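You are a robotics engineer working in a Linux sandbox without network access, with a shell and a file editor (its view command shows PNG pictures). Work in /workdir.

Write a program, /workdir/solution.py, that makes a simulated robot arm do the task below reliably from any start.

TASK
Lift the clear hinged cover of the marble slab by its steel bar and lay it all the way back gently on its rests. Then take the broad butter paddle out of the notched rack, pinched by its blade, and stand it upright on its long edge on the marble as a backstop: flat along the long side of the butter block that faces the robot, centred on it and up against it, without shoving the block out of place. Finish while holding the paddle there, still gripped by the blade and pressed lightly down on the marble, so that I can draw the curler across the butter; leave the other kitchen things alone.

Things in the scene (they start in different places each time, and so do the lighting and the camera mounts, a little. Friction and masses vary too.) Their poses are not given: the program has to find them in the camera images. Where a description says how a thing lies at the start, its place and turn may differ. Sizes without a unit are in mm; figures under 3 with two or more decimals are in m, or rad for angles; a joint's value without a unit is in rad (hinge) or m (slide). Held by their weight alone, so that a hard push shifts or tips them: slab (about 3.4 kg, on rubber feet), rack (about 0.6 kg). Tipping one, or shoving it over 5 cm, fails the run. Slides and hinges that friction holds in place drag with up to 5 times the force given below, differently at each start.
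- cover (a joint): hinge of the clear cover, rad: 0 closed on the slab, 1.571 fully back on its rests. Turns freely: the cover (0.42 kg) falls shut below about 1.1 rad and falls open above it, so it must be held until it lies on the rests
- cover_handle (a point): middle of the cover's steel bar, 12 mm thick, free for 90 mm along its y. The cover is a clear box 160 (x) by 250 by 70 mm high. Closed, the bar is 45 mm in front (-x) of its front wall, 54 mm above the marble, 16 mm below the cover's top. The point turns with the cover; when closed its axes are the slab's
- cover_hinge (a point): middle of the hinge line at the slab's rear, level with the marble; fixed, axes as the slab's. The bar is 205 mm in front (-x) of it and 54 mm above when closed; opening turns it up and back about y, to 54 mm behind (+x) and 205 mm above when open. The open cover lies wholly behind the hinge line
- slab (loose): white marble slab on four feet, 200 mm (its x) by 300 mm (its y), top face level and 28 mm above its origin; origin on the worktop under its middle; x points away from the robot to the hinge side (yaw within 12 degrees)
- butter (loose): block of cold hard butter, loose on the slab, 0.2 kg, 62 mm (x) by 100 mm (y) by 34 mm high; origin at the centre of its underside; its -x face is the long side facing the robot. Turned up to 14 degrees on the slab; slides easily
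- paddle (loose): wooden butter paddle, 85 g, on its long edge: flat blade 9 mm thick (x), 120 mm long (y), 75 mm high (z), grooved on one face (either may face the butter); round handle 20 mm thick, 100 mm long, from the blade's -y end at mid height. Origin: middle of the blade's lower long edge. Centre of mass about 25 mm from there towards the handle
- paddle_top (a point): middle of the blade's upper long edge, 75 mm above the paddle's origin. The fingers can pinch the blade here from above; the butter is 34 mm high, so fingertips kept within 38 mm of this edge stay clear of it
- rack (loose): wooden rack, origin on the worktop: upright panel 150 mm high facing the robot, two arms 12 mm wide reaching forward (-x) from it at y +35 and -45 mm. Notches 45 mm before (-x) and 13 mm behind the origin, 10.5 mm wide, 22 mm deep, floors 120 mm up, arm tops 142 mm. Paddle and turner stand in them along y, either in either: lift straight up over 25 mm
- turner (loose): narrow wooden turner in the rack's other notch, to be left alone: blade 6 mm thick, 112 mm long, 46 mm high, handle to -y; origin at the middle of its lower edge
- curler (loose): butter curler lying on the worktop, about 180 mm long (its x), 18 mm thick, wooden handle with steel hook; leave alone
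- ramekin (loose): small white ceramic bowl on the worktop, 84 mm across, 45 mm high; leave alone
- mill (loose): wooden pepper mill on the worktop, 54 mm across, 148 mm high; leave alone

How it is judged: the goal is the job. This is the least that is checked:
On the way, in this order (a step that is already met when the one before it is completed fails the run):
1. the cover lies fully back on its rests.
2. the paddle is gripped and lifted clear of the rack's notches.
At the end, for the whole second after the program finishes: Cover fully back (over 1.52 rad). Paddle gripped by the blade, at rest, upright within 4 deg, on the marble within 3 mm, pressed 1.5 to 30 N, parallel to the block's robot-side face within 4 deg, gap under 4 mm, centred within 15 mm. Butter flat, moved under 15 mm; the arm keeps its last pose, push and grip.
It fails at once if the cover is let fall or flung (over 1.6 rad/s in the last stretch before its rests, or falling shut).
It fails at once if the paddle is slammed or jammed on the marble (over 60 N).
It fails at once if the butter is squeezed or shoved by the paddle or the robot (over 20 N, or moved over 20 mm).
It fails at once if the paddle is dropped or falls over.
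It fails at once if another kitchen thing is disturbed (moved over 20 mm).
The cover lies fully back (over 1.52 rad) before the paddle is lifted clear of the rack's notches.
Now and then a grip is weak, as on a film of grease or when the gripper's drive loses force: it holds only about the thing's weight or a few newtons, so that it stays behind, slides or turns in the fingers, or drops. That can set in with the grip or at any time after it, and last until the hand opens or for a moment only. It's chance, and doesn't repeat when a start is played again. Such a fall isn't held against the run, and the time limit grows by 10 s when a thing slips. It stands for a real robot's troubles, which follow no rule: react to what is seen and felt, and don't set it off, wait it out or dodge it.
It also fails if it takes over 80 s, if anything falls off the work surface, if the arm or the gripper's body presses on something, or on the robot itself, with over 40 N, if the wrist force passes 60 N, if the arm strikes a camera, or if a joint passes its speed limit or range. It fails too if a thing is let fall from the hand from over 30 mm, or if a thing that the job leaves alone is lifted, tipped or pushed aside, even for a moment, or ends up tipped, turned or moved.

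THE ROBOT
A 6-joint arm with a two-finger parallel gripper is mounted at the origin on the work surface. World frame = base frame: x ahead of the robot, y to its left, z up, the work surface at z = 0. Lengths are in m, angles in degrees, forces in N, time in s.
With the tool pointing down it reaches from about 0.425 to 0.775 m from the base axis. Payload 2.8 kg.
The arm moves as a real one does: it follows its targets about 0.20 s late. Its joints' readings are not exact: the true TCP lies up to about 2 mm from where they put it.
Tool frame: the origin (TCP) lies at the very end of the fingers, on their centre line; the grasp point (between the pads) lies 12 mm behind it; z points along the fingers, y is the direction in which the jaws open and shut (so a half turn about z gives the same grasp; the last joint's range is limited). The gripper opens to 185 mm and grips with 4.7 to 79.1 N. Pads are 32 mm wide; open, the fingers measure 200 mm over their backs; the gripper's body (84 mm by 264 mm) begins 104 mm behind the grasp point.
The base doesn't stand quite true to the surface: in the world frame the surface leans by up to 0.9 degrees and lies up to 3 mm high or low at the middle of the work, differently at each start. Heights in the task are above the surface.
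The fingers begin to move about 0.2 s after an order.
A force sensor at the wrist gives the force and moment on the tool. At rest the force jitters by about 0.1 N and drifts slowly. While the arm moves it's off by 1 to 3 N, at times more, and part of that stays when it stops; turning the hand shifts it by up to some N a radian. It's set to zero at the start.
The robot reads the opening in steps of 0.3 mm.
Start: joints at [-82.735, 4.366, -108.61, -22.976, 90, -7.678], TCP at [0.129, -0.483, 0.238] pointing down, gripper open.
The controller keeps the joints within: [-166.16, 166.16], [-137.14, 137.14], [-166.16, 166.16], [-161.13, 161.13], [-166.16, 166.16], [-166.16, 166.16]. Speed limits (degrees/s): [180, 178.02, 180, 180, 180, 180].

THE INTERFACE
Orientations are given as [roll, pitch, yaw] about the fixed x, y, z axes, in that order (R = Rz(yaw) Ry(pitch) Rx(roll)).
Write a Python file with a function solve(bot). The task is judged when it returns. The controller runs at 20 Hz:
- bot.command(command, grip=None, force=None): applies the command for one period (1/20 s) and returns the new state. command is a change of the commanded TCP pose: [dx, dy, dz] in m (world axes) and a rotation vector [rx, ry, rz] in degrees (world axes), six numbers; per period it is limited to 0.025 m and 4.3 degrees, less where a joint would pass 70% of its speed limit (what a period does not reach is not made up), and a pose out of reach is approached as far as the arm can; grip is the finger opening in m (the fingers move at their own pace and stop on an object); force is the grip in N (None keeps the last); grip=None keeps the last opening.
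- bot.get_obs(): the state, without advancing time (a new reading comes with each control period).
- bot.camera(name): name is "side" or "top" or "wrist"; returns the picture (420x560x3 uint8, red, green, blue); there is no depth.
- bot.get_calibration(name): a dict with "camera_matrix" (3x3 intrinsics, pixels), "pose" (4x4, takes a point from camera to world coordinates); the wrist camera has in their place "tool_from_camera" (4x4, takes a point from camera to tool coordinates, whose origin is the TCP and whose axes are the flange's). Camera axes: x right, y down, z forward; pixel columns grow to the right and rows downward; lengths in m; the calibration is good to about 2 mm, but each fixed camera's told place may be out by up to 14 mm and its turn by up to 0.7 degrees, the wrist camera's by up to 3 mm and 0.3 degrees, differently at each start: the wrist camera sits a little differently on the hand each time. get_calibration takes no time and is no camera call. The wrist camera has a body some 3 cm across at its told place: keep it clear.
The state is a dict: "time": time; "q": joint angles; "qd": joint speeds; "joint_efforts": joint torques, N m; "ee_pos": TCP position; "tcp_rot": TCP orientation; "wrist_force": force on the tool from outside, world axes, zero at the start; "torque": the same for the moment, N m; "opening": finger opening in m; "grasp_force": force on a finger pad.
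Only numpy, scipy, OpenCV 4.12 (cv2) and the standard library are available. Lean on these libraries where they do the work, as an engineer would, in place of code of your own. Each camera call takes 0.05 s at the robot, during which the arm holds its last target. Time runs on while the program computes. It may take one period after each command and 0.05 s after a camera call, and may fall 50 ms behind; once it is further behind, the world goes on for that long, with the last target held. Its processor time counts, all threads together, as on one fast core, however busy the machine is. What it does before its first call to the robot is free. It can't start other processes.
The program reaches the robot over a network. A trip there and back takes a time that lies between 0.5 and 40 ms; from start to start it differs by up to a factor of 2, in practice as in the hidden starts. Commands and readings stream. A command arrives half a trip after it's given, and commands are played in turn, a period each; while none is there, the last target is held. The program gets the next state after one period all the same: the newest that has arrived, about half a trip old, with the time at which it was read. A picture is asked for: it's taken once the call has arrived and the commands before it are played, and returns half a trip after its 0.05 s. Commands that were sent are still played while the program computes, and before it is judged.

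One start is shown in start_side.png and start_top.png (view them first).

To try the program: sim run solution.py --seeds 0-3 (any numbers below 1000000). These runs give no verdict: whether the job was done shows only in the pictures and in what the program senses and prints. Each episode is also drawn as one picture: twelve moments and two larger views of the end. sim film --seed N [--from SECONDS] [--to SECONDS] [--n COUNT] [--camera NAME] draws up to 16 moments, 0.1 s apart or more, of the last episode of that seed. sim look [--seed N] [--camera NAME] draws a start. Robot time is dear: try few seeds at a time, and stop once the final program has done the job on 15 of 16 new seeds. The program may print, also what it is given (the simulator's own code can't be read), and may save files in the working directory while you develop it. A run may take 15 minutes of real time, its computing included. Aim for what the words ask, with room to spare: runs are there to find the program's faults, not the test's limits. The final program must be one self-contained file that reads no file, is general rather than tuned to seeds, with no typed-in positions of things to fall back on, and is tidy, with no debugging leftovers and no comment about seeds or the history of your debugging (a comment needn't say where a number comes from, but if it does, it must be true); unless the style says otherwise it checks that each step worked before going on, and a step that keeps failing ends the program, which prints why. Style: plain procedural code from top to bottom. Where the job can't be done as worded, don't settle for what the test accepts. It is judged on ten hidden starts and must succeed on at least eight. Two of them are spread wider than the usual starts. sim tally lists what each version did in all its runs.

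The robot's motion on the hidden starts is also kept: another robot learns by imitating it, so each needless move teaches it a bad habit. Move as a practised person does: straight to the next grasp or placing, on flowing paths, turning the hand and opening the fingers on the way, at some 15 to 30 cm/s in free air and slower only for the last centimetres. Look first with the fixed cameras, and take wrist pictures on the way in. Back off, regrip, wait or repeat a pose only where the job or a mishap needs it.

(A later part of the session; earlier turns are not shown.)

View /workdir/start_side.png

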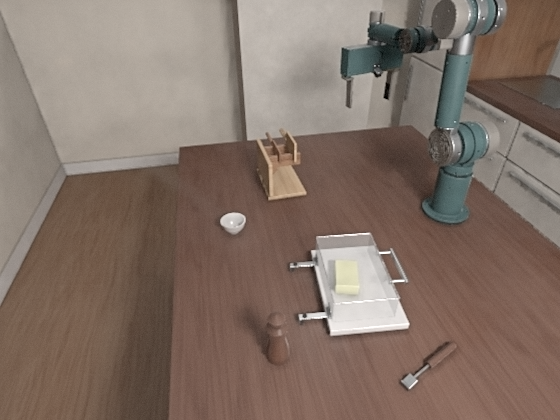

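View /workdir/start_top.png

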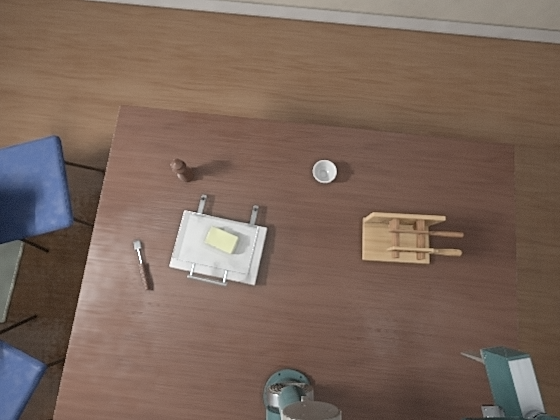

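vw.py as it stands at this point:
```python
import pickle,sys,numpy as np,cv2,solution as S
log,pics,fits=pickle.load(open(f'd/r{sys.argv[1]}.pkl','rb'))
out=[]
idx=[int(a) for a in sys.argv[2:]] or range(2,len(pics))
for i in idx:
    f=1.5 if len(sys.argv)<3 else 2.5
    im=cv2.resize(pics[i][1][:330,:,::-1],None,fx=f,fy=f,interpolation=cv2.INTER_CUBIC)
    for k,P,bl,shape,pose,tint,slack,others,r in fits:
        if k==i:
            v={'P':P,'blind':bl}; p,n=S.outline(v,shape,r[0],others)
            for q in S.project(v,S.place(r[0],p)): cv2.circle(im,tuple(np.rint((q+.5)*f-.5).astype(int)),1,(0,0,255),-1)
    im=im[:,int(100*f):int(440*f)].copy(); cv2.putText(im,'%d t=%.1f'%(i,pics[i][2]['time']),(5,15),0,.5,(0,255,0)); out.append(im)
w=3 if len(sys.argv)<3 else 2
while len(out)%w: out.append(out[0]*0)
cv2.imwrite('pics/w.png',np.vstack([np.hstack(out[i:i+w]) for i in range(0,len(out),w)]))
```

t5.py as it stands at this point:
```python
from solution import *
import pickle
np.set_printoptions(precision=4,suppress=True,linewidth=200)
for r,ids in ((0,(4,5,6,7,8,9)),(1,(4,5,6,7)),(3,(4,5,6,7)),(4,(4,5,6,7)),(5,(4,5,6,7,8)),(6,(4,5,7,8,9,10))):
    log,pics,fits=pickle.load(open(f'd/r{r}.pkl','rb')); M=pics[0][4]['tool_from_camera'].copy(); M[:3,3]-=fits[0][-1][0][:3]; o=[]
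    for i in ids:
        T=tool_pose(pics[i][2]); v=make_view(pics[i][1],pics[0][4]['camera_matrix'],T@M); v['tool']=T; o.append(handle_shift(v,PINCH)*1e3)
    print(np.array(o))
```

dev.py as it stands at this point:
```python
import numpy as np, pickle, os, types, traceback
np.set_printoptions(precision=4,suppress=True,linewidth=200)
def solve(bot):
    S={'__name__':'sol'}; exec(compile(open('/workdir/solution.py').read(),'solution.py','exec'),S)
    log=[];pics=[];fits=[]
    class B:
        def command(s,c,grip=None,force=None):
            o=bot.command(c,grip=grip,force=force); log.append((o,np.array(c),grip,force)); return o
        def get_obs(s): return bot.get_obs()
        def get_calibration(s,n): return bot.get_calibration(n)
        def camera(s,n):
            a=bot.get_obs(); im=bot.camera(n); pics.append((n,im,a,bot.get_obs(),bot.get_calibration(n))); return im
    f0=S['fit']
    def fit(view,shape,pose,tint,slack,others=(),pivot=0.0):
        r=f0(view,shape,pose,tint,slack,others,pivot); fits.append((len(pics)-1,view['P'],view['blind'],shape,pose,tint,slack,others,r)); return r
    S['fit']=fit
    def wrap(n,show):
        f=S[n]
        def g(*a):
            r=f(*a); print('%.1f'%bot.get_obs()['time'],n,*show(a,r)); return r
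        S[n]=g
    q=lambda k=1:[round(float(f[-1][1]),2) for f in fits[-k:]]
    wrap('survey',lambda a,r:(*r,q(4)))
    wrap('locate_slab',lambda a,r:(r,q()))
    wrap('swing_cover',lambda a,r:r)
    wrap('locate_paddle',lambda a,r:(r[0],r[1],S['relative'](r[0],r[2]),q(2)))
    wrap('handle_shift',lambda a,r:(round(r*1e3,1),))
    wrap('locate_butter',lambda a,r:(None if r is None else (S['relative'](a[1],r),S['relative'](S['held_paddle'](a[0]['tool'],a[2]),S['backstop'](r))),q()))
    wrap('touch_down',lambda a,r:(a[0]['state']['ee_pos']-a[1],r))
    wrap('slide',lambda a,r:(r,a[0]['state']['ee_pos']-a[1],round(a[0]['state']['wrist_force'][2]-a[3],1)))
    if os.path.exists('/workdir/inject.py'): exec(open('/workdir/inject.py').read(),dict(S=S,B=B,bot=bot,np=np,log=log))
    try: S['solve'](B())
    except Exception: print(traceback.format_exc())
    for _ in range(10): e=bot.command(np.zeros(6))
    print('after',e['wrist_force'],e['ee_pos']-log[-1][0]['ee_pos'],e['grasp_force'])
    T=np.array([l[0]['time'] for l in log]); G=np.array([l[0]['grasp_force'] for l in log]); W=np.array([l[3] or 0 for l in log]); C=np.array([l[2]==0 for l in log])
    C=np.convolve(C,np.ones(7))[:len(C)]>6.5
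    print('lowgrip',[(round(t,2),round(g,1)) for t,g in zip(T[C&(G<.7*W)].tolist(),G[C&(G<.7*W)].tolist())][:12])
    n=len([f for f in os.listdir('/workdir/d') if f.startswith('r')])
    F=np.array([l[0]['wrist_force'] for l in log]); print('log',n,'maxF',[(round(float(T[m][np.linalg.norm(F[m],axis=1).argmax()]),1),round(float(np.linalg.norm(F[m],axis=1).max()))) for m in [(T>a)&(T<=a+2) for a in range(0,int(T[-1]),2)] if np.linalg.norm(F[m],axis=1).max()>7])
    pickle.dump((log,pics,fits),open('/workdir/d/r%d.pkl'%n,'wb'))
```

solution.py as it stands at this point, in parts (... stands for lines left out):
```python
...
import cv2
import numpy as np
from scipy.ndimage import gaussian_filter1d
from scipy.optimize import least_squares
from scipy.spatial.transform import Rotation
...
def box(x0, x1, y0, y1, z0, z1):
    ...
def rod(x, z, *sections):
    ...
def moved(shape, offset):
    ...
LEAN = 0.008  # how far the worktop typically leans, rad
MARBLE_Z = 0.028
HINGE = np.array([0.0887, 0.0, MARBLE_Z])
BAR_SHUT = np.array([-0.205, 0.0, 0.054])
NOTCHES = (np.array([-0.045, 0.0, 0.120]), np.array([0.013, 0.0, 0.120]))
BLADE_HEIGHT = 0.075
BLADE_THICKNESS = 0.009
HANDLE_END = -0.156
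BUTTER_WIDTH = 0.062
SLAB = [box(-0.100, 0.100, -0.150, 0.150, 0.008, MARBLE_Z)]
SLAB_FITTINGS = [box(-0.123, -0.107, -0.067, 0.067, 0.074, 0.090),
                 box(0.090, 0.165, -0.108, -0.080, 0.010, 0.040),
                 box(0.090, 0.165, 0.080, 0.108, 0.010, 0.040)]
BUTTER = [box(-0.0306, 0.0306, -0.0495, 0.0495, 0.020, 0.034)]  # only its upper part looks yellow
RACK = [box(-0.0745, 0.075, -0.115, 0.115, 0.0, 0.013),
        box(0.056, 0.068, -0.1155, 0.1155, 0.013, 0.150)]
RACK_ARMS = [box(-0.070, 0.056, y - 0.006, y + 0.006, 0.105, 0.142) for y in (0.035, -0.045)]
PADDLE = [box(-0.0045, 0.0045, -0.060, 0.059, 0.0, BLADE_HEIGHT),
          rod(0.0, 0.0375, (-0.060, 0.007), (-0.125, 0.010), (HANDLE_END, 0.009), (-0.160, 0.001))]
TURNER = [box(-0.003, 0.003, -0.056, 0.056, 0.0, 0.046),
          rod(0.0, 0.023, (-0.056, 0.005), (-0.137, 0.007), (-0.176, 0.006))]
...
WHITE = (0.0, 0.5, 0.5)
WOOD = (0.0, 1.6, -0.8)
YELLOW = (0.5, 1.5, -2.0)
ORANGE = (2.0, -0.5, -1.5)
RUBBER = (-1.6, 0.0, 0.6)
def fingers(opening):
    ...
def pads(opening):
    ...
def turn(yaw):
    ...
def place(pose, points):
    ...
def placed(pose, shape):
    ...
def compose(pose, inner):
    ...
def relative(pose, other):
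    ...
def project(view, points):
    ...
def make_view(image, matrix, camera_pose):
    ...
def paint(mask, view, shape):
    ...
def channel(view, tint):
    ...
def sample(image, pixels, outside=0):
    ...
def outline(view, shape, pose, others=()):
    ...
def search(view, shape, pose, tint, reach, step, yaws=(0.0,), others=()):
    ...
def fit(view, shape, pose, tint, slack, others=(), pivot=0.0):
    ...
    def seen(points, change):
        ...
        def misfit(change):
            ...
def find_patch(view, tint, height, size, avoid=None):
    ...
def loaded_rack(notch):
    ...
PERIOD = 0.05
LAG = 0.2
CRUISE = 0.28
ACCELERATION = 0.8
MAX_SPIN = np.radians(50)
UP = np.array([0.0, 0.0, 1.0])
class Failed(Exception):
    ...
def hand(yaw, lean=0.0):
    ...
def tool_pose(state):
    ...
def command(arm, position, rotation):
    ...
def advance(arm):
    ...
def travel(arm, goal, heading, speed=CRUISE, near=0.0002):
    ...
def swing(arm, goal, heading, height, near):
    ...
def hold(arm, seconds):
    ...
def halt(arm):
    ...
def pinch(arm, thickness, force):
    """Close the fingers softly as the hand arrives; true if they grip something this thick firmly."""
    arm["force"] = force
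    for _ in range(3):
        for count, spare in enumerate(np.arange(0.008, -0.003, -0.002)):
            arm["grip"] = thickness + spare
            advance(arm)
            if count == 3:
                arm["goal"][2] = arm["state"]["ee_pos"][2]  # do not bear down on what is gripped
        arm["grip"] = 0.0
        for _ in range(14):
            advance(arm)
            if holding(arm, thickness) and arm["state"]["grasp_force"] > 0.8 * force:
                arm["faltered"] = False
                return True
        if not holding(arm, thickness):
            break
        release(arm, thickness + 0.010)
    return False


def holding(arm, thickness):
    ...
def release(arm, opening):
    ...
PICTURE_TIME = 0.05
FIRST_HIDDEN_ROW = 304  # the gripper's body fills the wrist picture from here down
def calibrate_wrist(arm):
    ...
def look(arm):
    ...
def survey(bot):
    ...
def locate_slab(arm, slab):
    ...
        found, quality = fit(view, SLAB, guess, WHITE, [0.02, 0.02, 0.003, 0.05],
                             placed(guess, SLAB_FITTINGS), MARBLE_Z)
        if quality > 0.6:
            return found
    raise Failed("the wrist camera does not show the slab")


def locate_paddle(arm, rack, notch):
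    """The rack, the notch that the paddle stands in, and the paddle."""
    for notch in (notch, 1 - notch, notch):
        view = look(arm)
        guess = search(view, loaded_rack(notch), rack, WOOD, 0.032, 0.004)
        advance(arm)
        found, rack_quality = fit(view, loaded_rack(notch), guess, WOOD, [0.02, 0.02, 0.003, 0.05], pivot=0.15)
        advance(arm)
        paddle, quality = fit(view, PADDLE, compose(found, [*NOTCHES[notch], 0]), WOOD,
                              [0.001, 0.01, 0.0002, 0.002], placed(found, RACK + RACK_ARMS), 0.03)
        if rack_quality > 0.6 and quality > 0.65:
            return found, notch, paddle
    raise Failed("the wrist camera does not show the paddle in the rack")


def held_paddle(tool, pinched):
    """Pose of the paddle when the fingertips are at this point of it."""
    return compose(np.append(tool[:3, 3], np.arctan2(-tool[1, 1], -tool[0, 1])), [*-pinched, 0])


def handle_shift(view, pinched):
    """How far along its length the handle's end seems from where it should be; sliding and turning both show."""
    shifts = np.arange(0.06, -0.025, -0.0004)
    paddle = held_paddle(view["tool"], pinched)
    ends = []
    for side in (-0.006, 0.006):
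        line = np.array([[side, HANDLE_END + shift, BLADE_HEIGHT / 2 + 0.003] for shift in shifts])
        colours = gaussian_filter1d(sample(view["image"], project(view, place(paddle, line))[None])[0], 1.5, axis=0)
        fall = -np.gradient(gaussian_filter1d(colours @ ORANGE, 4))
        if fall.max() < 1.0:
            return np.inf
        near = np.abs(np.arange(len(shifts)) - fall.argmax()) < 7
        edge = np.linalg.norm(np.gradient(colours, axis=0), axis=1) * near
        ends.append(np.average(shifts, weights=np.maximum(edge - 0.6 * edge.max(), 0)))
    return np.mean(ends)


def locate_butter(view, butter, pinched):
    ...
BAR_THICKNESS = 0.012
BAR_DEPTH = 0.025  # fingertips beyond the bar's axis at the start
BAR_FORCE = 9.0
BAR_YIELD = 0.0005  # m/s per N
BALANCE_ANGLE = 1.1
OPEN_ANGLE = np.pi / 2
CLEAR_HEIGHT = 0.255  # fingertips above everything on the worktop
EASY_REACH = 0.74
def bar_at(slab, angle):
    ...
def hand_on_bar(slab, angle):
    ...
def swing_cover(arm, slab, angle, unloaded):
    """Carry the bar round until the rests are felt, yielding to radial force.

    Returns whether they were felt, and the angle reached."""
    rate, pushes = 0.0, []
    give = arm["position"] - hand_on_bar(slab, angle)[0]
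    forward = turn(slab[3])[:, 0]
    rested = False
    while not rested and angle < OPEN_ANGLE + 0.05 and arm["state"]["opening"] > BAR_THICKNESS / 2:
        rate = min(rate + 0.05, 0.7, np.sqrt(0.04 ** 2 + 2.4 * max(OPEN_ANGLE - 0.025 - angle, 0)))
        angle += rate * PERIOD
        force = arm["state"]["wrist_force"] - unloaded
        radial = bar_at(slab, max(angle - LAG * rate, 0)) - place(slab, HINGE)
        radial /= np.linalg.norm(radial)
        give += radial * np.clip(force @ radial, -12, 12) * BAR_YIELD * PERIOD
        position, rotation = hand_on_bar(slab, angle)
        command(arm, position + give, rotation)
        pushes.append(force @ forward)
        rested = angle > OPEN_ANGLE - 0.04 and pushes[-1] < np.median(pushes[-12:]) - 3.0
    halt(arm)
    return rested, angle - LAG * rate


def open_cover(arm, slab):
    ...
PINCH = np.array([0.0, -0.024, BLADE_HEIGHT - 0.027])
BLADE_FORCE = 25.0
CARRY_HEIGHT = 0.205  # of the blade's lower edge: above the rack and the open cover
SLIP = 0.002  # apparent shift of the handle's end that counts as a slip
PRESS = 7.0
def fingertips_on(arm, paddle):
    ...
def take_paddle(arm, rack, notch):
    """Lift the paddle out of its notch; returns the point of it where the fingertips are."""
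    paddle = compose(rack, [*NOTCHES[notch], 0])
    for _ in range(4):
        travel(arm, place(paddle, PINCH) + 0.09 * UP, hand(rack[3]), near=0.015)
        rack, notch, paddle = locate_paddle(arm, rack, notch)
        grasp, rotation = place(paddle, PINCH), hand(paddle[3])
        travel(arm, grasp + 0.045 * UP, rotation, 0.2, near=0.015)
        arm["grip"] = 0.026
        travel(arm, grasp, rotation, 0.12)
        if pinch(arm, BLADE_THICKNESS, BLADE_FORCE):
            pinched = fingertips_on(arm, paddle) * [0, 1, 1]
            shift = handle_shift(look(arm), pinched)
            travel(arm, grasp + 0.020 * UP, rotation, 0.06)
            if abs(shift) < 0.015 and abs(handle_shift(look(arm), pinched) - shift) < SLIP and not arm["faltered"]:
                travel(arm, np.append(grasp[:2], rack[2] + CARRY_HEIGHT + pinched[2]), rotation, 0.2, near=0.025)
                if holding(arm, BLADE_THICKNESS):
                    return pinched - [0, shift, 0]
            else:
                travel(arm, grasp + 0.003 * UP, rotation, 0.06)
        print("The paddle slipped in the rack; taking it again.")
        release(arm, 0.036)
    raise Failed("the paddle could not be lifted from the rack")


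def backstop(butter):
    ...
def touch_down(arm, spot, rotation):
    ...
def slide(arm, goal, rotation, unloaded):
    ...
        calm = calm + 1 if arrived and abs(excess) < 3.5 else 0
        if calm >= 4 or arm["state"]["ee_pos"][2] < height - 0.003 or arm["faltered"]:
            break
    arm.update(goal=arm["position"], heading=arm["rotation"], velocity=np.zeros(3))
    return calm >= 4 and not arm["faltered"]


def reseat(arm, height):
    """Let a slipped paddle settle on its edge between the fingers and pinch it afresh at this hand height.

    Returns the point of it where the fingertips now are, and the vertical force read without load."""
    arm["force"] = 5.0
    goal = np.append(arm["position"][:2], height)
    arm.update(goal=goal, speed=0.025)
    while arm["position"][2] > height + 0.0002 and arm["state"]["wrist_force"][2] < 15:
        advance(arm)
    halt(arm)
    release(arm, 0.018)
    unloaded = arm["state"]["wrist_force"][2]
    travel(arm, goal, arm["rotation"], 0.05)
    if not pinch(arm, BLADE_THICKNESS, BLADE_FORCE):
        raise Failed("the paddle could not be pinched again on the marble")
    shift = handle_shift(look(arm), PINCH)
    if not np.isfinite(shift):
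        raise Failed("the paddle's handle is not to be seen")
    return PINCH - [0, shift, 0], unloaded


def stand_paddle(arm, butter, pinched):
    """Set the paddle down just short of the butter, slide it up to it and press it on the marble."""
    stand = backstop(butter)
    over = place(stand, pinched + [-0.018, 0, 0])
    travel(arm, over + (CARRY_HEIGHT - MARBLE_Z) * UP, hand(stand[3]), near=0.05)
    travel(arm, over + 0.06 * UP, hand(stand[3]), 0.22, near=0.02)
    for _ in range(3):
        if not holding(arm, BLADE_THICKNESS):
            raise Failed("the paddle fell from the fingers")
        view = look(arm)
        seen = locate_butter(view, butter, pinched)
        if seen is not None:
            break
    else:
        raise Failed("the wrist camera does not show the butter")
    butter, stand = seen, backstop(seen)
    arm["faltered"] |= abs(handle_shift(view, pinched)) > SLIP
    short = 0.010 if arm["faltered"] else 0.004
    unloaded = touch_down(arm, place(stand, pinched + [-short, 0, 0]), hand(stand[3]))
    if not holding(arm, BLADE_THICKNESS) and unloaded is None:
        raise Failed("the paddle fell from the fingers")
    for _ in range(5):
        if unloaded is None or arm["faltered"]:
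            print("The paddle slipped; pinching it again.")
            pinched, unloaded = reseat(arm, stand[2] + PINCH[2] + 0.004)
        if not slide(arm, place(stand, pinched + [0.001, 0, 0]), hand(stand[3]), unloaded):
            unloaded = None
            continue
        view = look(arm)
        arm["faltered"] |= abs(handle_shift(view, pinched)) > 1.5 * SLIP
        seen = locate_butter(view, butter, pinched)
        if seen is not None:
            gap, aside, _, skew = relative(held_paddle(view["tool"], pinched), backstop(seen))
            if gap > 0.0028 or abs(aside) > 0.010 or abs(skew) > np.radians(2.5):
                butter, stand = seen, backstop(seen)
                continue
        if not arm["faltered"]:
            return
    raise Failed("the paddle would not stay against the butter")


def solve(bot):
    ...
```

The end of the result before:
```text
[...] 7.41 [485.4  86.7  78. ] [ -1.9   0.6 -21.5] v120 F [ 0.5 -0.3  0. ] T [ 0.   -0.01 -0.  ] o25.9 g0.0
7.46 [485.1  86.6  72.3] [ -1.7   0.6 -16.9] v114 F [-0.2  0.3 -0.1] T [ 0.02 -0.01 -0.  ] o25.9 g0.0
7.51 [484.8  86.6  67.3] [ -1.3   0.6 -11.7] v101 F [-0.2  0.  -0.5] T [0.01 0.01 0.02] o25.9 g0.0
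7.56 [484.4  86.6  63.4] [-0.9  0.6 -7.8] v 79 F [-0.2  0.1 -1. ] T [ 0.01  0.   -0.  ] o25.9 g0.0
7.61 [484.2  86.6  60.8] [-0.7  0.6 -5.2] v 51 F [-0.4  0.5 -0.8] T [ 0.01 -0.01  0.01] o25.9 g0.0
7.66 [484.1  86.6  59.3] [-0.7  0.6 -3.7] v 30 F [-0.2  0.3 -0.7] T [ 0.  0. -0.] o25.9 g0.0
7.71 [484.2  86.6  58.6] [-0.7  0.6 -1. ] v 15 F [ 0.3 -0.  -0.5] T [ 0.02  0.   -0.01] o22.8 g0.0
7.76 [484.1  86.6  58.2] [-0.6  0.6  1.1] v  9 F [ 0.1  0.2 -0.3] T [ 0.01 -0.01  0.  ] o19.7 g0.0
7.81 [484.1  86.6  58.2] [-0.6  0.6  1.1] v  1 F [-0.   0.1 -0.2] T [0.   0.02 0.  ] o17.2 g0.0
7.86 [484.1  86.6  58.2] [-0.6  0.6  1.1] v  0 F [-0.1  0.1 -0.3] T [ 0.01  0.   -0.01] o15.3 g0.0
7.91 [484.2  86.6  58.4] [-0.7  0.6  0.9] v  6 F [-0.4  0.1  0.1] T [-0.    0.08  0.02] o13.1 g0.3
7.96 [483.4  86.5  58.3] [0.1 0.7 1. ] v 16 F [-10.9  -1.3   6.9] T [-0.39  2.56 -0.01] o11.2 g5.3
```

```bash
cd /workdir; python3 - <<'E'
s=open('solution.py').read()
def rep(a,b):
    global s
    assert s.count(a)==1,a
    s=s.replace(a,b)
def cut(a,b,new):
    global s
    i=s.index(a); j=s.index(b,i); s=s[:i]+new+s[j:]
rep('''    arm["force"] = force
    for _ in range(3):''','''    arm["force"] = force
    jaws, unloaded = arm["heading"].apply([0, 1, 0]), arm["state"]["wrist_force"]
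    for _ in range(3):''')
rep('''        for _ in range(14):
            advance(arm)
            if holding(arm, thickness) and arm["state"]["grasp_force"] > 0.8 * force:
                arm["faltered"] = False
                return True
''','''        for _ in range(18):
            advance(arm)
            spare = arm["state"]["opening"] - thickness
            push = (arm["state"]["wrist_force"] - unloaded) @ jaws
            if spare > 0.001 and abs(push) > 6:  # one finger met it first: centre the hand
                arm["goal"] += jaws * np.sign(push) * min(0.15 * spare, 0.001)
            elif holding(arm, thickness) and arm["state"]["grasp_force"] > 0.8 * force:
                arm["faltered"] = False
                return True
''')
cut("def locate_paddle","def held_paddle",'''def locate_paddle(arm, rack, notch):
    """The rack, the notch that the paddle stands in, and the paddle."""
    for _ in range(3):
        view = look(arm)
        guess = search(view, loaded_rack(notch), rack, WOOD, 0.032, 0.004)
        advance(arm)
        found, quality = fit(view, loaded_rack(notch), guess, WOOD, [0.02, 0.02, 0.003, 0.05], pivot=0.15)
        advance(arm)
        seats = [compose(found, [*seat, 0]) for seat in NOTCHES]
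        fits = [fit(view, PADDLE, seat, WOOD, [0.001, 0.01, 0.0005, 0.006], placed(found, RACK + RACK_ARMS), 0.03)
                for seat in seats]
        paddle, match = fits[notch]
        if fits[1 - notch][1] > match:
            notch = 1 - notch
        elif quality > 0.55 and match > 0.5:
            return found, notch, compose(seats[notch], relative(seats[notch], paddle) * [0, 1, 0, 0])
    raise Failed("the wrist camera does not show the paddle in the rack")


''')
rep('''        rested = angle > OPEN_ANGLE - 0.04 and pushes[-1] < np.median(pushes[-12:]) - 3.0
''','''        rested = angle > OPEN_ANGLE - 0.04 and pushes[-1] < max(np.median(pushes[-12:]) - 3.0, -10.0)
''')
rep('''        seen = locate_butter(view, butter, pinched)
        if seen is not None:
            gap, aside, _, skew = relative(held_paddle(view["tool"], pinched), backstop(seen))
            if gap > 0.0028 or abs(aside) > 0.010 or abs(skew) > np.radians(2.5):
                butter, stand = seen, backstop(seen)
                continue
        if not arm["faltered"]:
            return
''','''        seen = locate_butter(view, butter, pinched)
        if seen is not None:
            butter, stand = seen, backstop(seen)
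        gap, aside, _, skew = relative(held_paddle(view["tool"], pinched), stand)
        if gap < 0.0028 and abs(aside) < 0.010 and abs(skew) < np.radians(2.5) and not arm["faltered"]:
            print(f"Holding the paddle: gap {gap * 1000:.1f} mm, {aside * 1000:.0f} mm off centre, "
                  f"skew {np.degrees(skew):.1f} deg, press {arm['state']['wrist_force'][2] - unloaded:.1f} N.")
            return
''')
open('solution.py','w').write(s)
s=open('dev.py').read().replace("r[2]),q(2))","r[2]),q(3))"); open('dev.py','w').write(s)
E
cp inject.off inject.py; sim run dev.py --seeds 14; rm inject.py; sed -n '225,420p' solution.py
```

```text
seed 14: ran (28.87 s, 0.05 s of it while the program computed)
  peaks (forces smoothed over 0.04 s; joint_speed as a share of its limit): {'wrist_N': 23.94, 'joint_speed': 0.26}
  printed:
    0.2 survey [0.5952 0.1173 0.     0.1538] [0.0151 0.003  0.028  0.1083] [ 0.6318 -0.1975  0.     -0.1742] 0 [0.9, 1.0, 0.97, 0.84]
    3.2 locate_slab [ 0.599   0.104  -0.0021  0.1471] [0.98]
    5.3 swing_cover False 0.02250000000000002
    The bar is not in the hand; taking it again.
    6.4 locate_slab [ 0.5985  0.1042 -0.0014  0.1463] [0.97]
    11.1 swing_cover False 1.547564074537269
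    The bar is not in the hand; taking it again.
    13.3 swing_cover True 1.5547963267948965
    15.6 locate_paddle [ 0.6306 -0.2105  0.0023 -0.1803] 0 [-0.045   0.0011  0.12    0.    ] [0.86, 1.0, 0.38]
    17.0 handle_shift 0.9
    17.4 handle_shift 1.2
    19.6 locate_butter (array([-0.005 , -0.0017, -0.0001,  0.0034]), array([ 0.0116,  0.0011, -0.1152,  0.0042])) [1.0]
    19.6 handle_shift inf
    22.8 touch_down [ 0.0003 -0.0004  0.0025] -0.9791976982649814
    The paddle slipped; pinching it again.
    23.8 handle_shift 1.1
    24.7 slide False [0.0005 0.0009 0.004 ] 6.4
    The paddle slipped; pinching it again.
    25.8 handle_shift 1.1
    27.0 slide True [0.0006 0.0009 0.0039] 9.3
    27.1 handle_shift 0.2
    27.1 locate_butter (array([ 0.0027,  0.0036, -0.    ,  0.002 ]), array([ 0.0009,  0.0028, -0.0039,  0.0019])) [0.98]
    Holding the paddle: gap 0.9 mm, 3 mm off centre, skew 0.1 deg, press 9.2 N.
    after [-2.4247  0.2695  9.2729] [-0.  0. -0.] 24.99221920967102
    lowgrip []
    log 17 maxF [(4.8, 20), (9.3, 25), (11.1, 19), (13.2, 21), (23.0, 8), (24.8, 7), (27.0, 9)]
seed 14 drawn, picture: /workdir/pics/film_32_14.png
1 run
# "arm" is a dict: the robot, its latest state, the commanded pose with the goal it heads for,
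# and whether the pads have lost force at any time since the last pinch ("faltered").

PERIOD = 0.05
LAG = 0.2
CRUISE = 0.28
ACCELERATION = 0.8
MAX_SPIN = np.radians(50)
UP = np.array([0.0, 0.0, 1.0])


class Failed(Exception):
    pass


def hand(yaw, lean=0.0):
    """Fingers down, jaws along the x axis of a thing with this yaw, tips leaning away from the robot."""
    return Rotation.from_euler("yz", [-lean, yaw]) * Rotation.from_euler("xz", [np.pi, -np.pi / 2])


def tool_pose(state):
    pose = np.eye(4)
    pose[:3, :3] = Rotation.from_euler("xyz", state["tcp_rot"], degrees=True).as_matrix()
    pose[:3, 3] = state["ee_pos"]
    return pose


def command(arm, position, rotation):
    shift = position - arm["position"]
    spin = (rotation * arm["rotation"].inv()).as_rotvec(degrees=True)
    arm["state"] = arm["bot"].command(np.append(shift, spin), grip=arm["grip"], force=arm["force"])
    arm.update(position=position, rotation=rotation, velocity=shift / PERIOD)
    if arm["grip"] == 0.0 and arm["state"]["grasp_force"] < 0.6 * arm["force"]:
        arm["faltered"] = True


def advance(arm):
    """One period towards the goal, with limited speed and acceleration."""
    way = arm["goal"] - arm["position"]
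    distance = max(np.linalg.norm(way), 1e-9)
    speed = min(arm["speed"], np.sqrt(1.2 * ACCELERATION * distance), distance / PERIOD)
    change = way / distance * speed - arm["velocity"]
    change *= min(1.0, ACCELERATION * PERIOD / max(np.linalg.norm(change), 1e-9))
    shift = (arm["velocity"] + change) * PERIOD
    spin = (arm["heading"] * arm["rotation"].inv()).as_rotvec()
    share = min(1.0, max(1.5 * np.linalg.norm(shift), 0.001) / distance,
                MAX_SPIN * PERIOD / max(np.linalg.norm(spin), 1e-9))
    command(arm, arm["position"] + shift, Rotation.from_rotvec(spin * share) * arm["rotation"])


def travel(arm, goal, heading, speed=CRUISE, near=0.0002):
    """Head for the goal until it is this near; with a large value the hand flows on into the next move."""
    arm.update(goal=np.array(goal), heading=heading, speed=speed)
    while np.linalg.norm(arm["goal"] - arm["position"]) > near:
        advance(arm)
        if np.linalg.norm(arm["state"]["wrist_force"]) > 30:
            halt(arm)
            raise Failed("the hand ran into something")


def swing(arm, goal, heading, height, near):
    """Travel round the base to the goal, at the given height on the way."""
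    start, first = arm["position"], arm["rotation"]
    angles = np.arctan2([start[1], goal[1]], [start[0], goal[0]])
    radii = np.hypot([start[0], goal[0]], [start[1], goal[1]])
    spin = (heading * first.inv()).as_rotvec()
    count = int(abs(angles[1] - angles[0]) / 0.2) + 1
    for share in np.arange(1, count) / count:
        angle, radius = (np.interp(share, [0, 1], ends) for ends in (angles, radii))
        travel(arm, [radius * np.cos(angle), radius * np.sin(angle), height],
               Rotation.from_rotvec(spin * share) * first, near=0.08)
    travel(arm, goal, heading, near=near)


def hold(arm, seconds):
    for _ in range(round(seconds / PERIOD)):
        advance(arm)


def halt(arm):
    """Take back the lead that the target has over the arm."""
    arm["goal"] = arm["state"]["ee_pos"].copy()
    arm["heading"] = arm["rotation"]
    command(arm, arm["goal"], arm["rotation"])
    arm["velocity"] = np.zeros(3)


def pinch(arm, thickness, force):
    """Close the fingers softly as the hand arrives; true if they grip something this thick firmly."""
    arm["force"] = force
    jaws, unloaded = arm["heading"].apply([0, 1, 0]), arm["state"]["wrist_force"]
    for _ in range(3):
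        for count, spare in enumerate(np.arange(0.008, -0.003, -0.002)):
            arm["grip"] = thickness + spare
            advance(arm)
            if count == 3:
                arm["goal"][2] = arm["state"]["ee_pos"][2]  # do not bear down on what is gripped
        arm["grip"] = 0.0
        for _ in range(18):
            advance(arm)
            spare = arm["state"]["opening"] - thickness
            push = (arm["state"]["wrist_force"] - unloaded) @ jaws
            if spare > 0.001 and abs(push) > 6:  # one finger met it first: centre the hand
                arm["goal"] += jaws * np.sign(push) * min(0.15 * spare, 0.001)
            elif holding(arm, thickness) and arm["state"]["grasp_force"] > 0.8 * force:
                arm["faltered"] = False
                return True
        if not holding(arm, thickness):
            break
        release(arm, thickness + 0.010)
    return False


def holding(arm, thickness):
    return abs(arm["state"]["opening"] - thickness) < 0.003


def release(arm, opening):
    arm["grip"] = opening
    for _ in range(20):
        advance(arm)
        if arm["state"]["opening"] > min(opening - 0.001, 0.020):
            break


# ---------------------------------------------------------------- looking

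PICTURE_TIME = 0.05
FIRST_HIDDEN_ROW = 304  # the gripper's body fills the wrist picture from here down


def calibrate_wrist(arm):
    """Correct the wrist camera's place by where it sees the pads of the open fingers."""
    calibration = arm["bot"].get_calibration("wrist")
    mount, opening = calibration["tool_from_camera"].copy(), arm["state"]["opening"]
    view = make_view(arm["bot"].camera("wrist"), calibration["camera_matrix"], mount)
    behind = np.vstack([box(-0.013, 0.03, opening / 2 + 0.003, opening / 2 + 0.02, -0.12, -0.003),
                        box(0.012, 0.03, opening / 2, opening / 2 + 0.02, -0.12, -0.003)])
    view["blind"][:226] = view["blind"][FIRST_HIDDEN_ROW:] = 1
    behind = [behind[:8], behind[8:], behind[:8] * [1, -1, 1], behind[8:] * [1, -1, 1]]
    error, quality = fit(view, pads(opening), np.zeros(4), RUBBER, [0.003, 0.003, 0.003, 0.001], behind)
    if quality > 0.6:
        mount[:3, 3] -= error[:3]
    arm.update(mount=mount, matrix=calibration["camera_matrix"])


def look(arm):
    """A wrist picture, taken without stopping."""
    before = arm["state"]
    image = arm["bot"].camera("wrist")
    after = arm["bot"].get_obs()
    advance(arm)
    share = np.clip(1 - PICTURE_TIME / max(after["time"] - before["time"], 1e-3), 0, 1)
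    tool = tool_pose(before)
    tool[:3, 3] += share * (after["ee_pos"] - before["ee_pos"])
    view = make_view(image, arm["matrix"], tool @ arm["mount"])
    view["tool"] = tool
    view["blind"][FIRST_HIDDEN_ROW:] = 1
    paint(view["blind"], view, [part @ tool[:3, :3].T + tool[:3, 3] for part in fingers(before["opening"])])
    return view


def survey(bot):
    """Rough poses from the top camera: slab, butter (relative to the slab), rack, and the paddle's notch."""
    calibration = bot.get_calibration("top")
    yaws = np.radians(np.arange(-25, 26, 5))
    slack = [0.02, 0.02, 0.0005, 0.1]
    for _ in range(3):
        view = make_view(bot.camera("top"), calibration["camera_matrix"], calibration["pose"])
        slab = search(view, SLAB, find_patch(view, WHITE, MARBLE_Z, (0.2, 0.3)), WHITE, 0.03, 0.005, yaws)
        slab, slab_quality = fit(view, SLAB, slab, WHITE, slack, placed(slab, SLAB_FITTINGS))
        butter = search(view, BUTTER, compose(slab, [0.01, 0, MARBLE_Z, 0]), YELLOW, 0.05, 0.005, yaws[1:-1:2])
        butter, butter_quality = fit(view, BUTTER, butter, YELLOW, slack)
        rack = search(view, RACK, find_patch(view, WOOD, 0.04, (0.15, 0.23), slab), WOOD, 0.04, 0.005, yaws)
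        fits = [fit(view, loaded_rack(notch), rack, WOOD, slack) for notch in (0, 1)]
        notch = int(fits[1][1] > fits[0][1])
        if min(slab_quality, butter_quality, fits[notch][1]) > 0.5:
            return slab, relative(slab, butter), fits[notch][0], notch
    raise Failed("the top camera does not show the slab, the butter and the rack")


def locate_slab(arm, slab):
    for _ in range(3):
        view = look(arm)
        guess = search(view, SLAB, slab, WHITE, 0.032, 0.004)
        advance(arm)
        found, quality = fit(view, SLAB, guess, WHITE, [0.02, 0.02, 0.003, 0.05],
                             placed(guess, SLAB_FITTINGS), MARBLE_Z)
        if quality > 0.6:
            return found
    raise Failed("the wrist camera does not show the slab")


def locate_paddle(arm, rack, notch):
    """The rack, the notch that the paddle stands in, and the paddle."""
    for _ in range(3):
```

```bash
cd /workdir; python3 vw.py 17 7 10
```

View /workdir/pics/w.png

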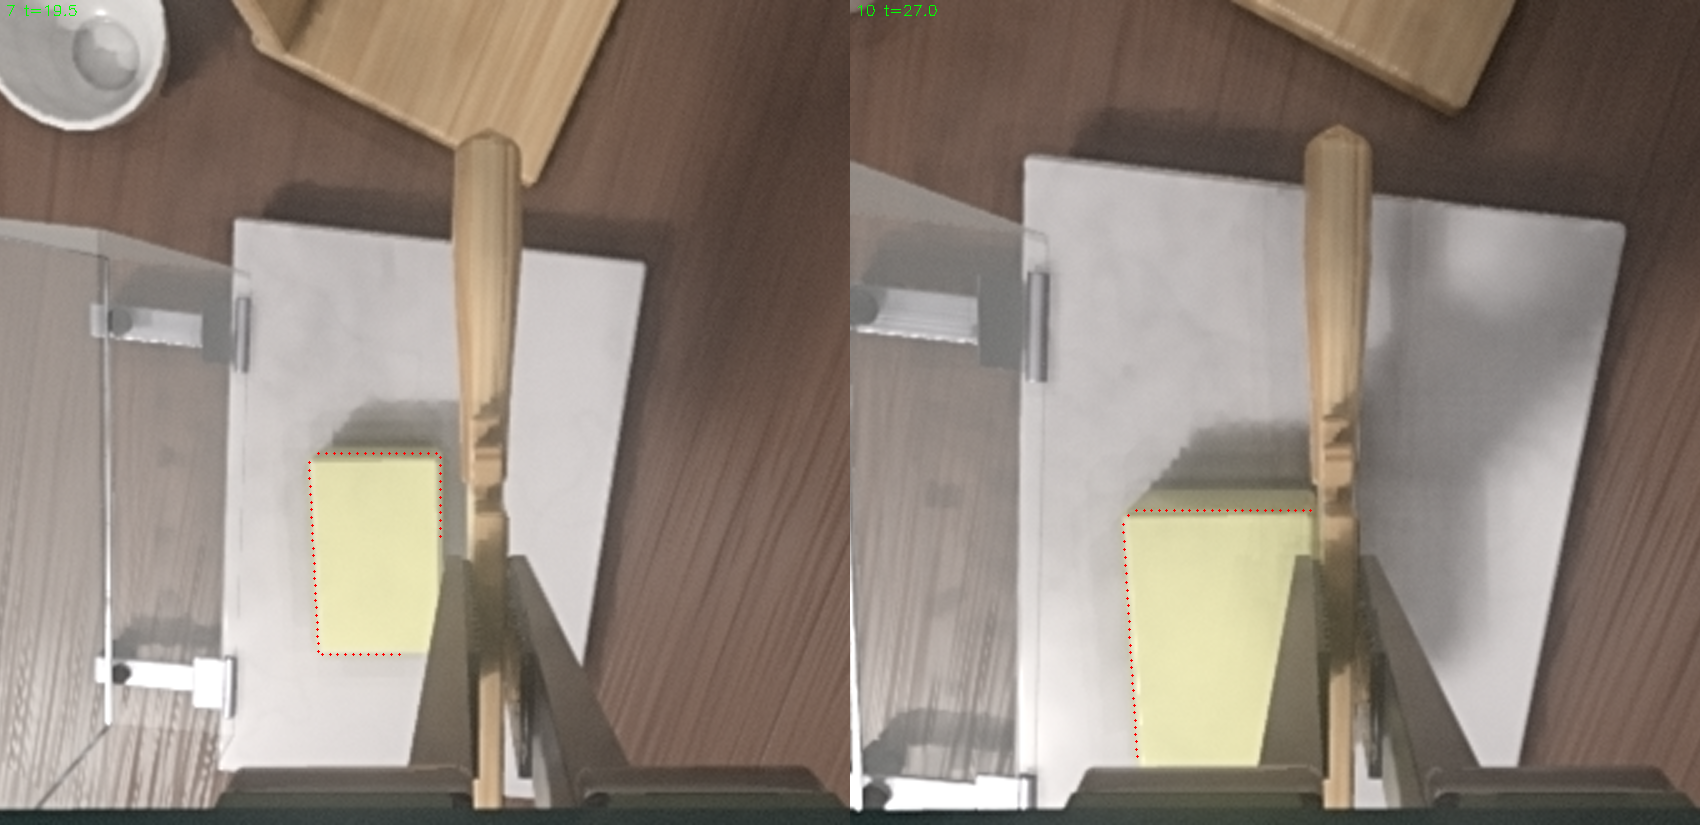

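```bash
cd /workdir; python3 - <<'E'
s=open('solution.py').read()
def rep(a,b):
    global s
    assert s.count(a)==1,a
    s=s.replace(a,b)
def cut(a,b,new):
    global s
    i=s.index(a); j=s.index(b,i); s=s[:i]+new+s[j:]
cut("def hold(arm","def halt","")
rep('''sliding and turning both show."""''','''sliding and turning both show.

    Zero where the end cannot be made out, as against the rack's wood."""''')
rep("            return np.inf\n","            return 0.0\n")
rep("    return np.mean(ends)\n","    return np.mean(ends) if abs(ends[0] - ends[1]) < 0.004 else 0.0\n")
rep("if abs(shift) < 0.015 and abs(handle","if abs(handle")
cut("    behind = np.vstack","    if quality > 0.6:\n        mount",'''    view["blind"][:FINGERTIP_ROW] = view["blind"][FIRST_HIDDEN_ROW:] = 1
    inner = opening / 2
    metal = [box(-0.013, 0.03, inner + 0.003, inner + 0.02, -0.12, -0.003),
             box(0.012, 0.03, inner, inner + 0.02, -0.12, -0.003)]
    metal += [part * [1, -1, 1] for part in metal]
    error, quality = fit(view, pads(opening), np.zeros(4), RUBBER, [0.003, 0.003, 0.003, 0.001], metal)
''')
rep("FIRST_HIDDEN_ROW = 304","FINGERTIP_ROW = 226\nFIRST_HIDDEN_ROW = 304")
rep("def reseat(arm, height):","def reseat(arm, pinched, height):")
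cut("    shift = handle_shift(look(arm), PINCH)","def stand_paddle",'''    pinched = np.append(pinched[:2], PINCH[2])
    return pinched - [0, handle_shift(look(arm), pinched), 0], unloaded


''')
rep("reseat(arm, stand[2]","reseat(arm, pinched, stand[2]")
rep('''        raise Failed("the paddle fell from the fingers")
    for _ in range(5):''','''        raise Failed("the paddle fell from the fingers")
    arm["faltered"] |= fingertips_on(arm, stand)[2] > pinched[2] + 0.010  # touched early: it hangs low
    for _ in range(5):''')
rep('''# and whether the pads have lost force at any time since the last pinch ("faltered").''','''# and whether the grip has been felt or seen to give since the last pinch ("faltered").''')
open('solution.py','w').write(s)
E
python3 t5.py; sed -n '405,700p' solution.py; sim run solution.py --seeds 100-107
```

```text
[1.4921 1.5134 2.0652 1.666  0.4591 0.284 ]
[0.5343 0.5944 2.0042 1.537 ]
[2.9325 3.0219 3.6348 3.1305]
[2.0987 2.2637 2.1877 3.2822]
[2.6302 2.786  3.7676 2.2841 2.483 ]
[1.2814 4.2051 1.6316 1.6614 1.8413 1.9792]
        view = look(arm)
        guess = search(view, SLAB, slab, WHITE, 0.032, 0.004)
        advance(arm)
        found, quality = fit(view, SLAB, guess, WHITE, [0.02, 0.02, 0.003, 0.05],
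                             placed(guess, SLAB_FITTINGS), MARBLE_Z)
        if quality > 0.6:
            return found
    raise Failed("the wrist camera does not show the slab")


def locate_paddle(arm, rack, notch):
    """The rack, the notch that the paddle stands in, and the paddle."""
    for _ in range(3):
        view = look(arm)
        guess = search(view, loaded_rack(notch), rack, WOOD, 0.032, 0.004)
        advance(arm)
        found, quality = fit(view, loaded_rack(notch), guess, WOOD, [0.02, 0.02, 0.003, 0.05], pivot=0.15)
        advance(arm)
        seats = [compose(found, [*seat, 0]) for seat in NOTCHES]
        fits = [fit(view, PADDLE, seat, WOOD, [0.001, 0.01, 0.0005, 0.006], placed(found, RACK + RACK_ARMS), 0.03)
                for seat in seats]
        paddle, match = fits[notch]
        if fits[1 - notch][1] > match:
            notch = 1 - notch
        elif quality > 0.55 and match > 0.5:
            return found, notch, compose(seats[notch], relative(seats[notch], paddle) * [0, 1, 0, 0])
    raise Failed("the wrist camera does not show the paddle in the rack")


def held_paddle(tool, pinched):
    """Pose of the paddle when the fingertips are at this point of it."""
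    return compose(np.append(tool[:3, 3], np.arctan2(-tool[1, 1], -tool[0, 1])), [*-pinched, 0])


def handle_shift(view, pinched):
    """How far along its length the handle's end seems from where it should be; sliding and turning both show.

    Zero where the end cannot be made out, as against the rack's wood."""
    shifts = np.arange(0.06, -0.025, -0.0004)
    paddle = held_paddle(view["tool"], pinched)
    ends = []
    for side in (-0.006, 0.006):
        line = np.array([[side, HANDLE_END + shift, BLADE_HEIGHT / 2 + 0.003] for shift in shifts])
        colours = gaussian_filter1d(sample(view["image"], project(view, place(paddle, line))[None])[0], 1.5, axis=0)
        fall = -np.gradient(gaussian_filter1d(colours @ ORANGE, 4))
        if fall.max() < 1.0:
            return 0.0
        near = np.abs(np.arange(len(shifts)) - fall.argmax()) < 7
        edge = np.linalg.norm(np.gradient(colours, axis=0), axis=1) * near
        ends.append(np.average(shifts, weights=np.maximum(edge - 0.6 * edge.max(), 0)))
    return np.mean(ends) if abs(ends[0] - ends[1]) < 0.004 else 0.0


def locate_butter(view, butter, pinched):
    """The butter, seen past the paddle in the hand; None if it is not made out."""
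    view = dict(view, blind=paint(view["blind"].copy(), view, placed(held_paddle(view["tool"], pinched), PADDLE)))
    guess = search(view, BUTTER, butter, YELLOW, 0.015, 0.003)
    found, quality = fit(view, BUTTER, guess, YELLOW, [0.01, 0.01, 0.0005, 0.1], pivot=0.03)
    return found if quality > 0.6 else None


# ---------------------------------------------------------------- the cover

BAR_THICKNESS = 0.012
BAR_DEPTH = 0.025  # fingertips beyond the bar's axis at the start
BAR_FORCE = 9.0
BAR_YIELD = 0.0005  # m/s per N
BALANCE_ANGLE = 1.1
OPEN_ANGLE = np.pi / 2
CLEAR_HEIGHT = 0.255  # fingertips above everything on the worktop
EASY_REACH = 0.74


def bar_at(slab, angle):
    return place(slab, HINGE + Rotation.from_euler("y", angle).apply(BAR_SHUT))


def hand_on_bar(slab, angle):
    """Pose of the hand with the cover at this angle.

    The hand leans out where the reach asks for it, and lets the turning bar roll along a pad."""
    lean = max(0.0, np.hypot(*bar_at(slab, OPEN_ANGLE)[:2]) - EASY_REACH) / 0.25 * (angle / OPEN_ANGLE) ** 2
    rotation = hand(slab[3], lean)
    depth = BAR_DEPTH - (angle + lean) * BAR_THICKNESS / 2
    return bar_at(slab, angle) + rotation.apply([0, 0, depth]), rotation


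def swing_cover(arm, slab, angle, unloaded):
    """Carry the bar round until the rests are felt, yielding to radial force.

    Returns whether they were felt, and the angle reached."""
    rate, pushes = 0.0, []
    give = arm["position"] - hand_on_bar(slab, angle)[0]
    forward = turn(slab[3])[:, 0]
    rested = False
    while not rested and angle < OPEN_ANGLE + 0.05 and arm["state"]["opening"] > BAR_THICKNESS / 2:
        rate = min(rate + 0.05, 0.7, np.sqrt(0.04 ** 2 + 2.4 * max(OPEN_ANGLE - 0.025 - angle, 0)))
        angle += rate * PERIOD
        force = arm["state"]["wrist_force"] - unloaded
        radial = bar_at(slab, max(angle - LAG * rate, 0)) - place(slab, HINGE)
        radial /= np.linalg.norm(radial)
        give += radial * np.clip(force @ radial, -12, 12) * BAR_YIELD * PERIOD
        position, rotation = hand_on_bar(slab, angle)
        command(arm, position + give, rotation)
        pushes.append(force @ forward)
        rested = angle > OPEN_ANGLE - 0.04 and pushes[-1] < max(np.median(pushes[-12:]) - 3.0, -10.0)
    halt(arm)
    return rested, angle - LAG * rate


def open_cover(arm, slab):
    """Lay the cover on its rests; returns the slab's pose as the wrist camera saw it."""
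    arm["grip"] = 0.040
    swing(arm, bar_at(slab, 0) + 0.10 * UP, hand(slab[3]), CLEAR_HEIGHT, near=0.012)
    angle = 0.0
    for _ in range(4):
        if angle == 0.0:
            slab = locate_slab(arm, slab)
        position, rotation = hand_on_bar(slab, angle)
        travel(arm, position + rotation.apply([0, 0, -0.055]), rotation, 0.2, near=0.02)
        arm["grip"] = 0.026
        travel(arm, position, rotation, 0.12)
        unloaded = arm["state"]["wrist_force"]
        if pinch(arm, BAR_THICKNESS, BAR_FORCE):
            rested, reached = swing_cover(arm, slab, angle, unloaded)
            fell_open = reached > BALANCE_ANGLE
        else:
            rested, fell_open = False, angle == 0.0
        release(arm, 0.036)
        travel(arm, arm["position"] + arm["rotation"].apply([0, 0, -0.050]), arm["rotation"], 0.2, near=0.025)
        if rested:
            return slab
        print("The bar is not in the hand; taking it again.")
        angle = OPEN_ANGLE - 0.01 if fell_open else 0.0
        height = max(arm["goal"][2], bar_at(slab, angle)[2] + 0.05)
        travel(arm, np.append(arm["goal"][:2], height), arm["rotation"], near=0.025)
        travel(arm, np.append(bar_at(slab, angle)[:2], height), hand_on_bar(slab, angle)[1], near=0.03)
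        if not fell_open:
            travel(arm, bar_at(slab, 0) + 0.10 * UP, hand(slab[3]), near=0.012)
    raise Failed("the cover could not be laid back")


# ---------------------------------------------------------------- the paddle

# Fingertips over the centre of mass, and high enough for the gripper's body to clear the open cover.
PINCH = np.array([0.0, -0.024, BLADE_HEIGHT - 0.027])
BLADE_FORCE = 25.0
CARRY_HEIGHT = 0.205  # of the blade's lower edge: above the rack and the open cover
SLIP = 0.002  # apparent shift of the handle's end that counts as a slip
PRESS = 7.0


def fingertips_on(arm, paddle):
    return relative(paddle, np.append(arm["state"]["ee_pos"], 0))[:3]


def take_paddle(arm, rack, notch):
    """Lift the paddle out of its notch; returns the point of it where the fingertips are."""
    paddle = compose(rack, [*NOTCHES[notch], 0])
    for _ in range(4):
        travel(arm, place(paddle, PINCH) + 0.09 * UP, hand(rack[3]), near=0.015)
        rack, notch, paddle = locate_paddle(arm, rack, notch)
        grasp, rotation = place(paddle, PINCH), hand(paddle[3])
        travel(arm, grasp + 0.045 * UP, rotation, 0.2, near=0.015)
        arm["grip"] = 0.026
        travel(arm, grasp, rotation, 0.12)
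        if pinch(arm, BLADE_THICKNESS, BLADE_FORCE):
            pinched = fingertips_on(arm, paddle) * [0, 1, 1]
            shift = handle_shift(look(arm), pinched)
            travel(arm, grasp + 0.020 * UP, rotation, 0.06)
            if abs(handle_shift(look(arm), pinched) - shift) < SLIP and not arm["faltered"]:
                travel(arm, np.append(grasp[:2], rack[2] + CARRY_HEIGHT + pinched[2]), rotation, 0.2, near=0.025)
                if holding(arm, BLADE_THICKNESS):
                    return pinched - [0, shift, 0]
            else:
                travel(arm, grasp + 0.003 * UP, rotation, 0.06)
        print("The paddle slipped in the rack; taking it again.")
        release(arm, 0.036)
    raise Failed("the paddle could not be lifted from the rack")


def backstop(butter):
    """Pose of the paddle standing against the butter."""
    return compose(butter, [-(BUTTER_WIDTH + BLADE_THICKNESS) / 2, 0, 0, 0])


def touch_down(arm, spot, rotation):
    """Lower the hand to where the blade should meet the marble, and on until that is felt.

    Returns the vertical force read before the touch, or None if there was none."""
    readings = [arm["state"]["wrist_force"][2]]
    arm["heading"] = rotation
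    while arm["position"][2] > spot[2] - 0.010 and holding(arm, BLADE_THICKNESS):
        height = arm["position"][2] - spot[2]
        arm["goal"] = spot + min(max(height - 0.03, -0.012), 0.015) * UP
        arm["speed"] = np.clip(5 * (height - 0.010), 0.010, 0.03 if arm["faltered"] else 0.15)
        advance(arm)
        readings.append(arm["state"]["wrist_force"][2])
        unloaded = np.median(readings[-12:])
        if readings[-1] > unloaded + 3.0:
            arm["goal"] = np.append(arm["position"][:2], arm["state"]["ee_pos"][2] - 0.002)
            command(arm, arm["goal"], arm["rotation"])
            arm["velocity"] = np.zeros(3)
            return unloaded
    return None


def slide(arm, goal, rotation, unloaded):
    """Slide over the marble to the goal, pressing lightly; false if the blade gives way in the fingers."""
    height = arm["state"]["ee_pos"][2]
    calm = 0
    for _ in range(120):
        miss = (goal - arm["state"]["ee_pos"]) * [1, 1, 0]
        excess = arm["state"]["wrist_force"][2] - unloaded - PRESS
        arrived = abs(miss @ rotation.apply([0, 1, 0])) < 0.0008 and np.linalg.norm(miss) < 0.003
        shift = miss * min(0.14, 0.001 / max(np.linalg.norm(miss), 1e-9)) * (not arrived)
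        shift[2] = np.clip(excess, -4, 6) * 0.00003 * (abs(excess) > 1.5)
        spin = (rotation * arm["rotation"].inv()).as_rotvec()
        command(arm, arm["position"] + shift, Rotation.from_rotvec(0.2 * spin) * arm["rotation"])
        calm = calm + 1 if arrived and abs(excess) < 3.5 else 0
        if calm >= 4 or arm["state"]["ee_pos"][2] < height - 0.003 or arm["faltered"]:
            break
    arm.update(goal=arm["position"], heading=arm["rotation"], velocity=np.zeros(3))
    return calm >= 4 and not arm["faltered"]


def reseat(arm, pinched, height):
    """Let a slipped paddle settle on its edge between the fingers and pinch it afresh at this hand height.

    Returns the point of it where the fingertips now are, and the vertical force read without load."""
    arm["force"] = 5.0
    goal = np.append(arm["position"][:2], height)
    arm.update(goal=goal, speed=0.025)
    while arm["position"][2] > height + 0.0002 and arm["state"]["wrist_force"][2] < 15:
        advance(arm)
    halt(arm)
    release(arm, 0.018)
    unloaded = arm["state"]["wrist_force"][2]
    travel(arm, goal, arm["rotation"], 0.05)
    if not pinch(arm, BLADE_THICKNESS, BLADE_FORCE):
        raise Failed("the paddle could not be pinched again on the marble")
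    pinched = np.append(pinched[:2], PINCH[2])
    return pinched - [0, handle_shift(look(arm), pinched), 0], unloaded


def stand_paddle(arm, butter, pinched):
    """Set the paddle down just short of the butter, slide it up to it and press it on the marble."""
    stand = backstop(butter)
    over = place(stand, pinched + [-0.018, 0, 0])
    travel(arm, over + (CARRY_HEIGHT - MARBLE_Z) * UP, hand(stand[3]), near=0.05)
    travel(arm, over + 0.06 * UP, hand(stand[3]), 0.22, near=0.02)
    for _ in range(3):
        if not holding(arm, BLADE_THICKNESS):
            raise Failed("the paddle fell from the fingers")
        view = look(arm)
        seen = locate_butter(view, butter, pinched)
        if seen is not None:
            break
    else:
        raise Failed("the wrist camera does not show the butter")
    butter, stand = seen, backstop(seen)
    arm["faltered"] |= abs(handle_shift(view, pinched)) > SLIP
    short = 0.010 if arm["faltered"] else 0.004
    unloaded = touch_down(arm, place(stand, pinched + [-short, 0, 0]), hand(stand[3]))
    if not holding(arm, BLADE_THICKNESS) and unloaded is None:
        raise Failed("the paddle fell from the fingers")
    arm["faltered"] |= fingertips_on(arm, stand)[2] > pinched[2] + 0.010  # touched early: it hangs low
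    for _ in range(5):
        if unloaded is None or arm["faltered"]:
            print("The paddle slipped; pinching it again.")
            pinched, unloaded = reseat(arm, pinched, stand[2] + PINCH[2] + 0.004)
        if not slide(arm, place(stand, pinched + [0.001, 0, 0]), hand(stand[3]), unloaded):
            unloaded = None
            continue
        view = look(arm)
        arm["faltered"] |= abs(handle_shift(view, pinched)) > 1.5 * SLIP
        seen = locate_butter(view, butter, pinched)
        if seen is not None:
            butter, stand = seen, backstop(seen)
        gap, aside, _, skew = relative(held_paddle(view["tool"], pinched), stand)
        if gap < 0.0028 and abs(aside) < 0.010 and abs(skew) < np.radians(2.5) and not arm["faltered"]:
            print(f"Holding the paddle: gap {gap * 1000:.1f} mm, {aside * 1000:.0f} mm off centre, "
                  f"skew {np.degrees(skew):.1f} deg, press {arm['state']['wrist_force'][2] - unloaded:.1f} N.")
            return
    raise Failed("the paddle would not stay against the butter")


def solve(bot):
    state = bot.get_obs()
    rotation = Rotation.from_euler("xyz", state["tcp_rot"], degrees=True)
    arm = {"bot": bot, "state": state, "position": state["ee_pos"].copy(), "rotation": rotation,
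           "velocity": np.zeros(3), "grip": None, "force": None, "faltered": False}
    try:
        calibrate_wrist(arm)
        slab, butter, rack, notch = survey(bot)
        slab = open_cover(arm, slab)
seed 100: ran (21.27 s)
  peaks (forces smoothed over 0.04 s; joint_speed as a share of its limit): {'wrist_N': 16.15, 'joint_speed': 0.25}
  printed:
    Holding the paddle: gap 0.3 mm, -3 mm off centre, skew 0.2 deg, press 7.6 N.
seed 101: ran (21.27 s)
  peaks (forces smoothed over 0.04 s; joint_speed as a share of its limit): {'wrist_N': 25.33, 'joint_speed': 0.26}
  printed:
    Holding the paddle: gap -0.0 mm, -4 mm off centre, skew 0.3 deg, press 7.3 N.
seed 102: ran (19.22 s)
  peaks (forces smoothed over 0.04 s; joint_speed as a share of its limit): {'wrist_N': 21.83, 'joint_speed': 0.24}
  printed:
    Holding the paddle: gap 0.5 mm, -4 mm off centre, skew 0.2 deg, press 7.2 N.
seed 103: ran (19.07 s)
  peaks (forces smoothed over 0.04 s; joint_speed as a share of its limit): {'wrist_N': 22.82, 'joint_speed': 0.22}
  printed:
    Holding the paddle: gap 0.4 mm, 3 mm off centre, skew 0.1 deg, press 7.6 N.
seed 104: ran (23.43 s)
  peaks (forces smoothed over 0.04 s; joint_speed as a share of its limit): {'wrist_N': 16.66, 'joint_speed': 0.24}
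  printed:
    The paddle slipped in the rack; taking it again.
    Holding the paddle: gap 0.7 mm, 3 mm off centre, skew 0.1 deg, press 7.5 N.
seed 105: ran (19.62 s)
  peaks (forces smoothed over 0.04 s; joint_speed as a share of its limit): {'wrist_N': 17.92, 'joint_speed': 0.23}
  printed:
    Holding the paddle: gap 0.3 mm, -4 mm off centre, skew 0.5 deg, press 7.5 N.
seed 106: ran (19.62 s)
  peaks (forces smoothed over 0.04 s; joint_speed as a share of its limit): {'wrist_N': 25.47, 'joint_speed': 0.27}
  printed:
    Holding the paddle: gap 0.2 mm, -3 mm off centre, skew -0.2 deg, press 7.3 N.
seed 107: ran (19.37 s)
  peaks (forces smoothed over 0.04 s; joint_speed as a share of its limit): {'wrist_N': 21.1, 'joint_speed': 0.24}
  printed:
    Holding the paddle: gap 0.0 mm, 3 mm off centre, skew 0.7 deg, press 7.3 N.
seed 100 drawn, picture: /workdir/pics/film_40_100.png
seed 101 drawn, picture: /workdir/pics/film_40_101.png
seed 102 drawn, picture: /workdir/pics/film_40_102.png
seed 103 drawn, picture: /workdir/pics/film_40_103.png
seed 104 drawn, picture: /workdir/pics/film_40_104.png
seed 105 drawn, picture: /workdir/pics/film_40_105.png
seed 106 drawn, picture: /workdir/pics/film_40_106.png
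seed 107 drawn, picture: /workdir/pics/film_40_107.png
8 run
```

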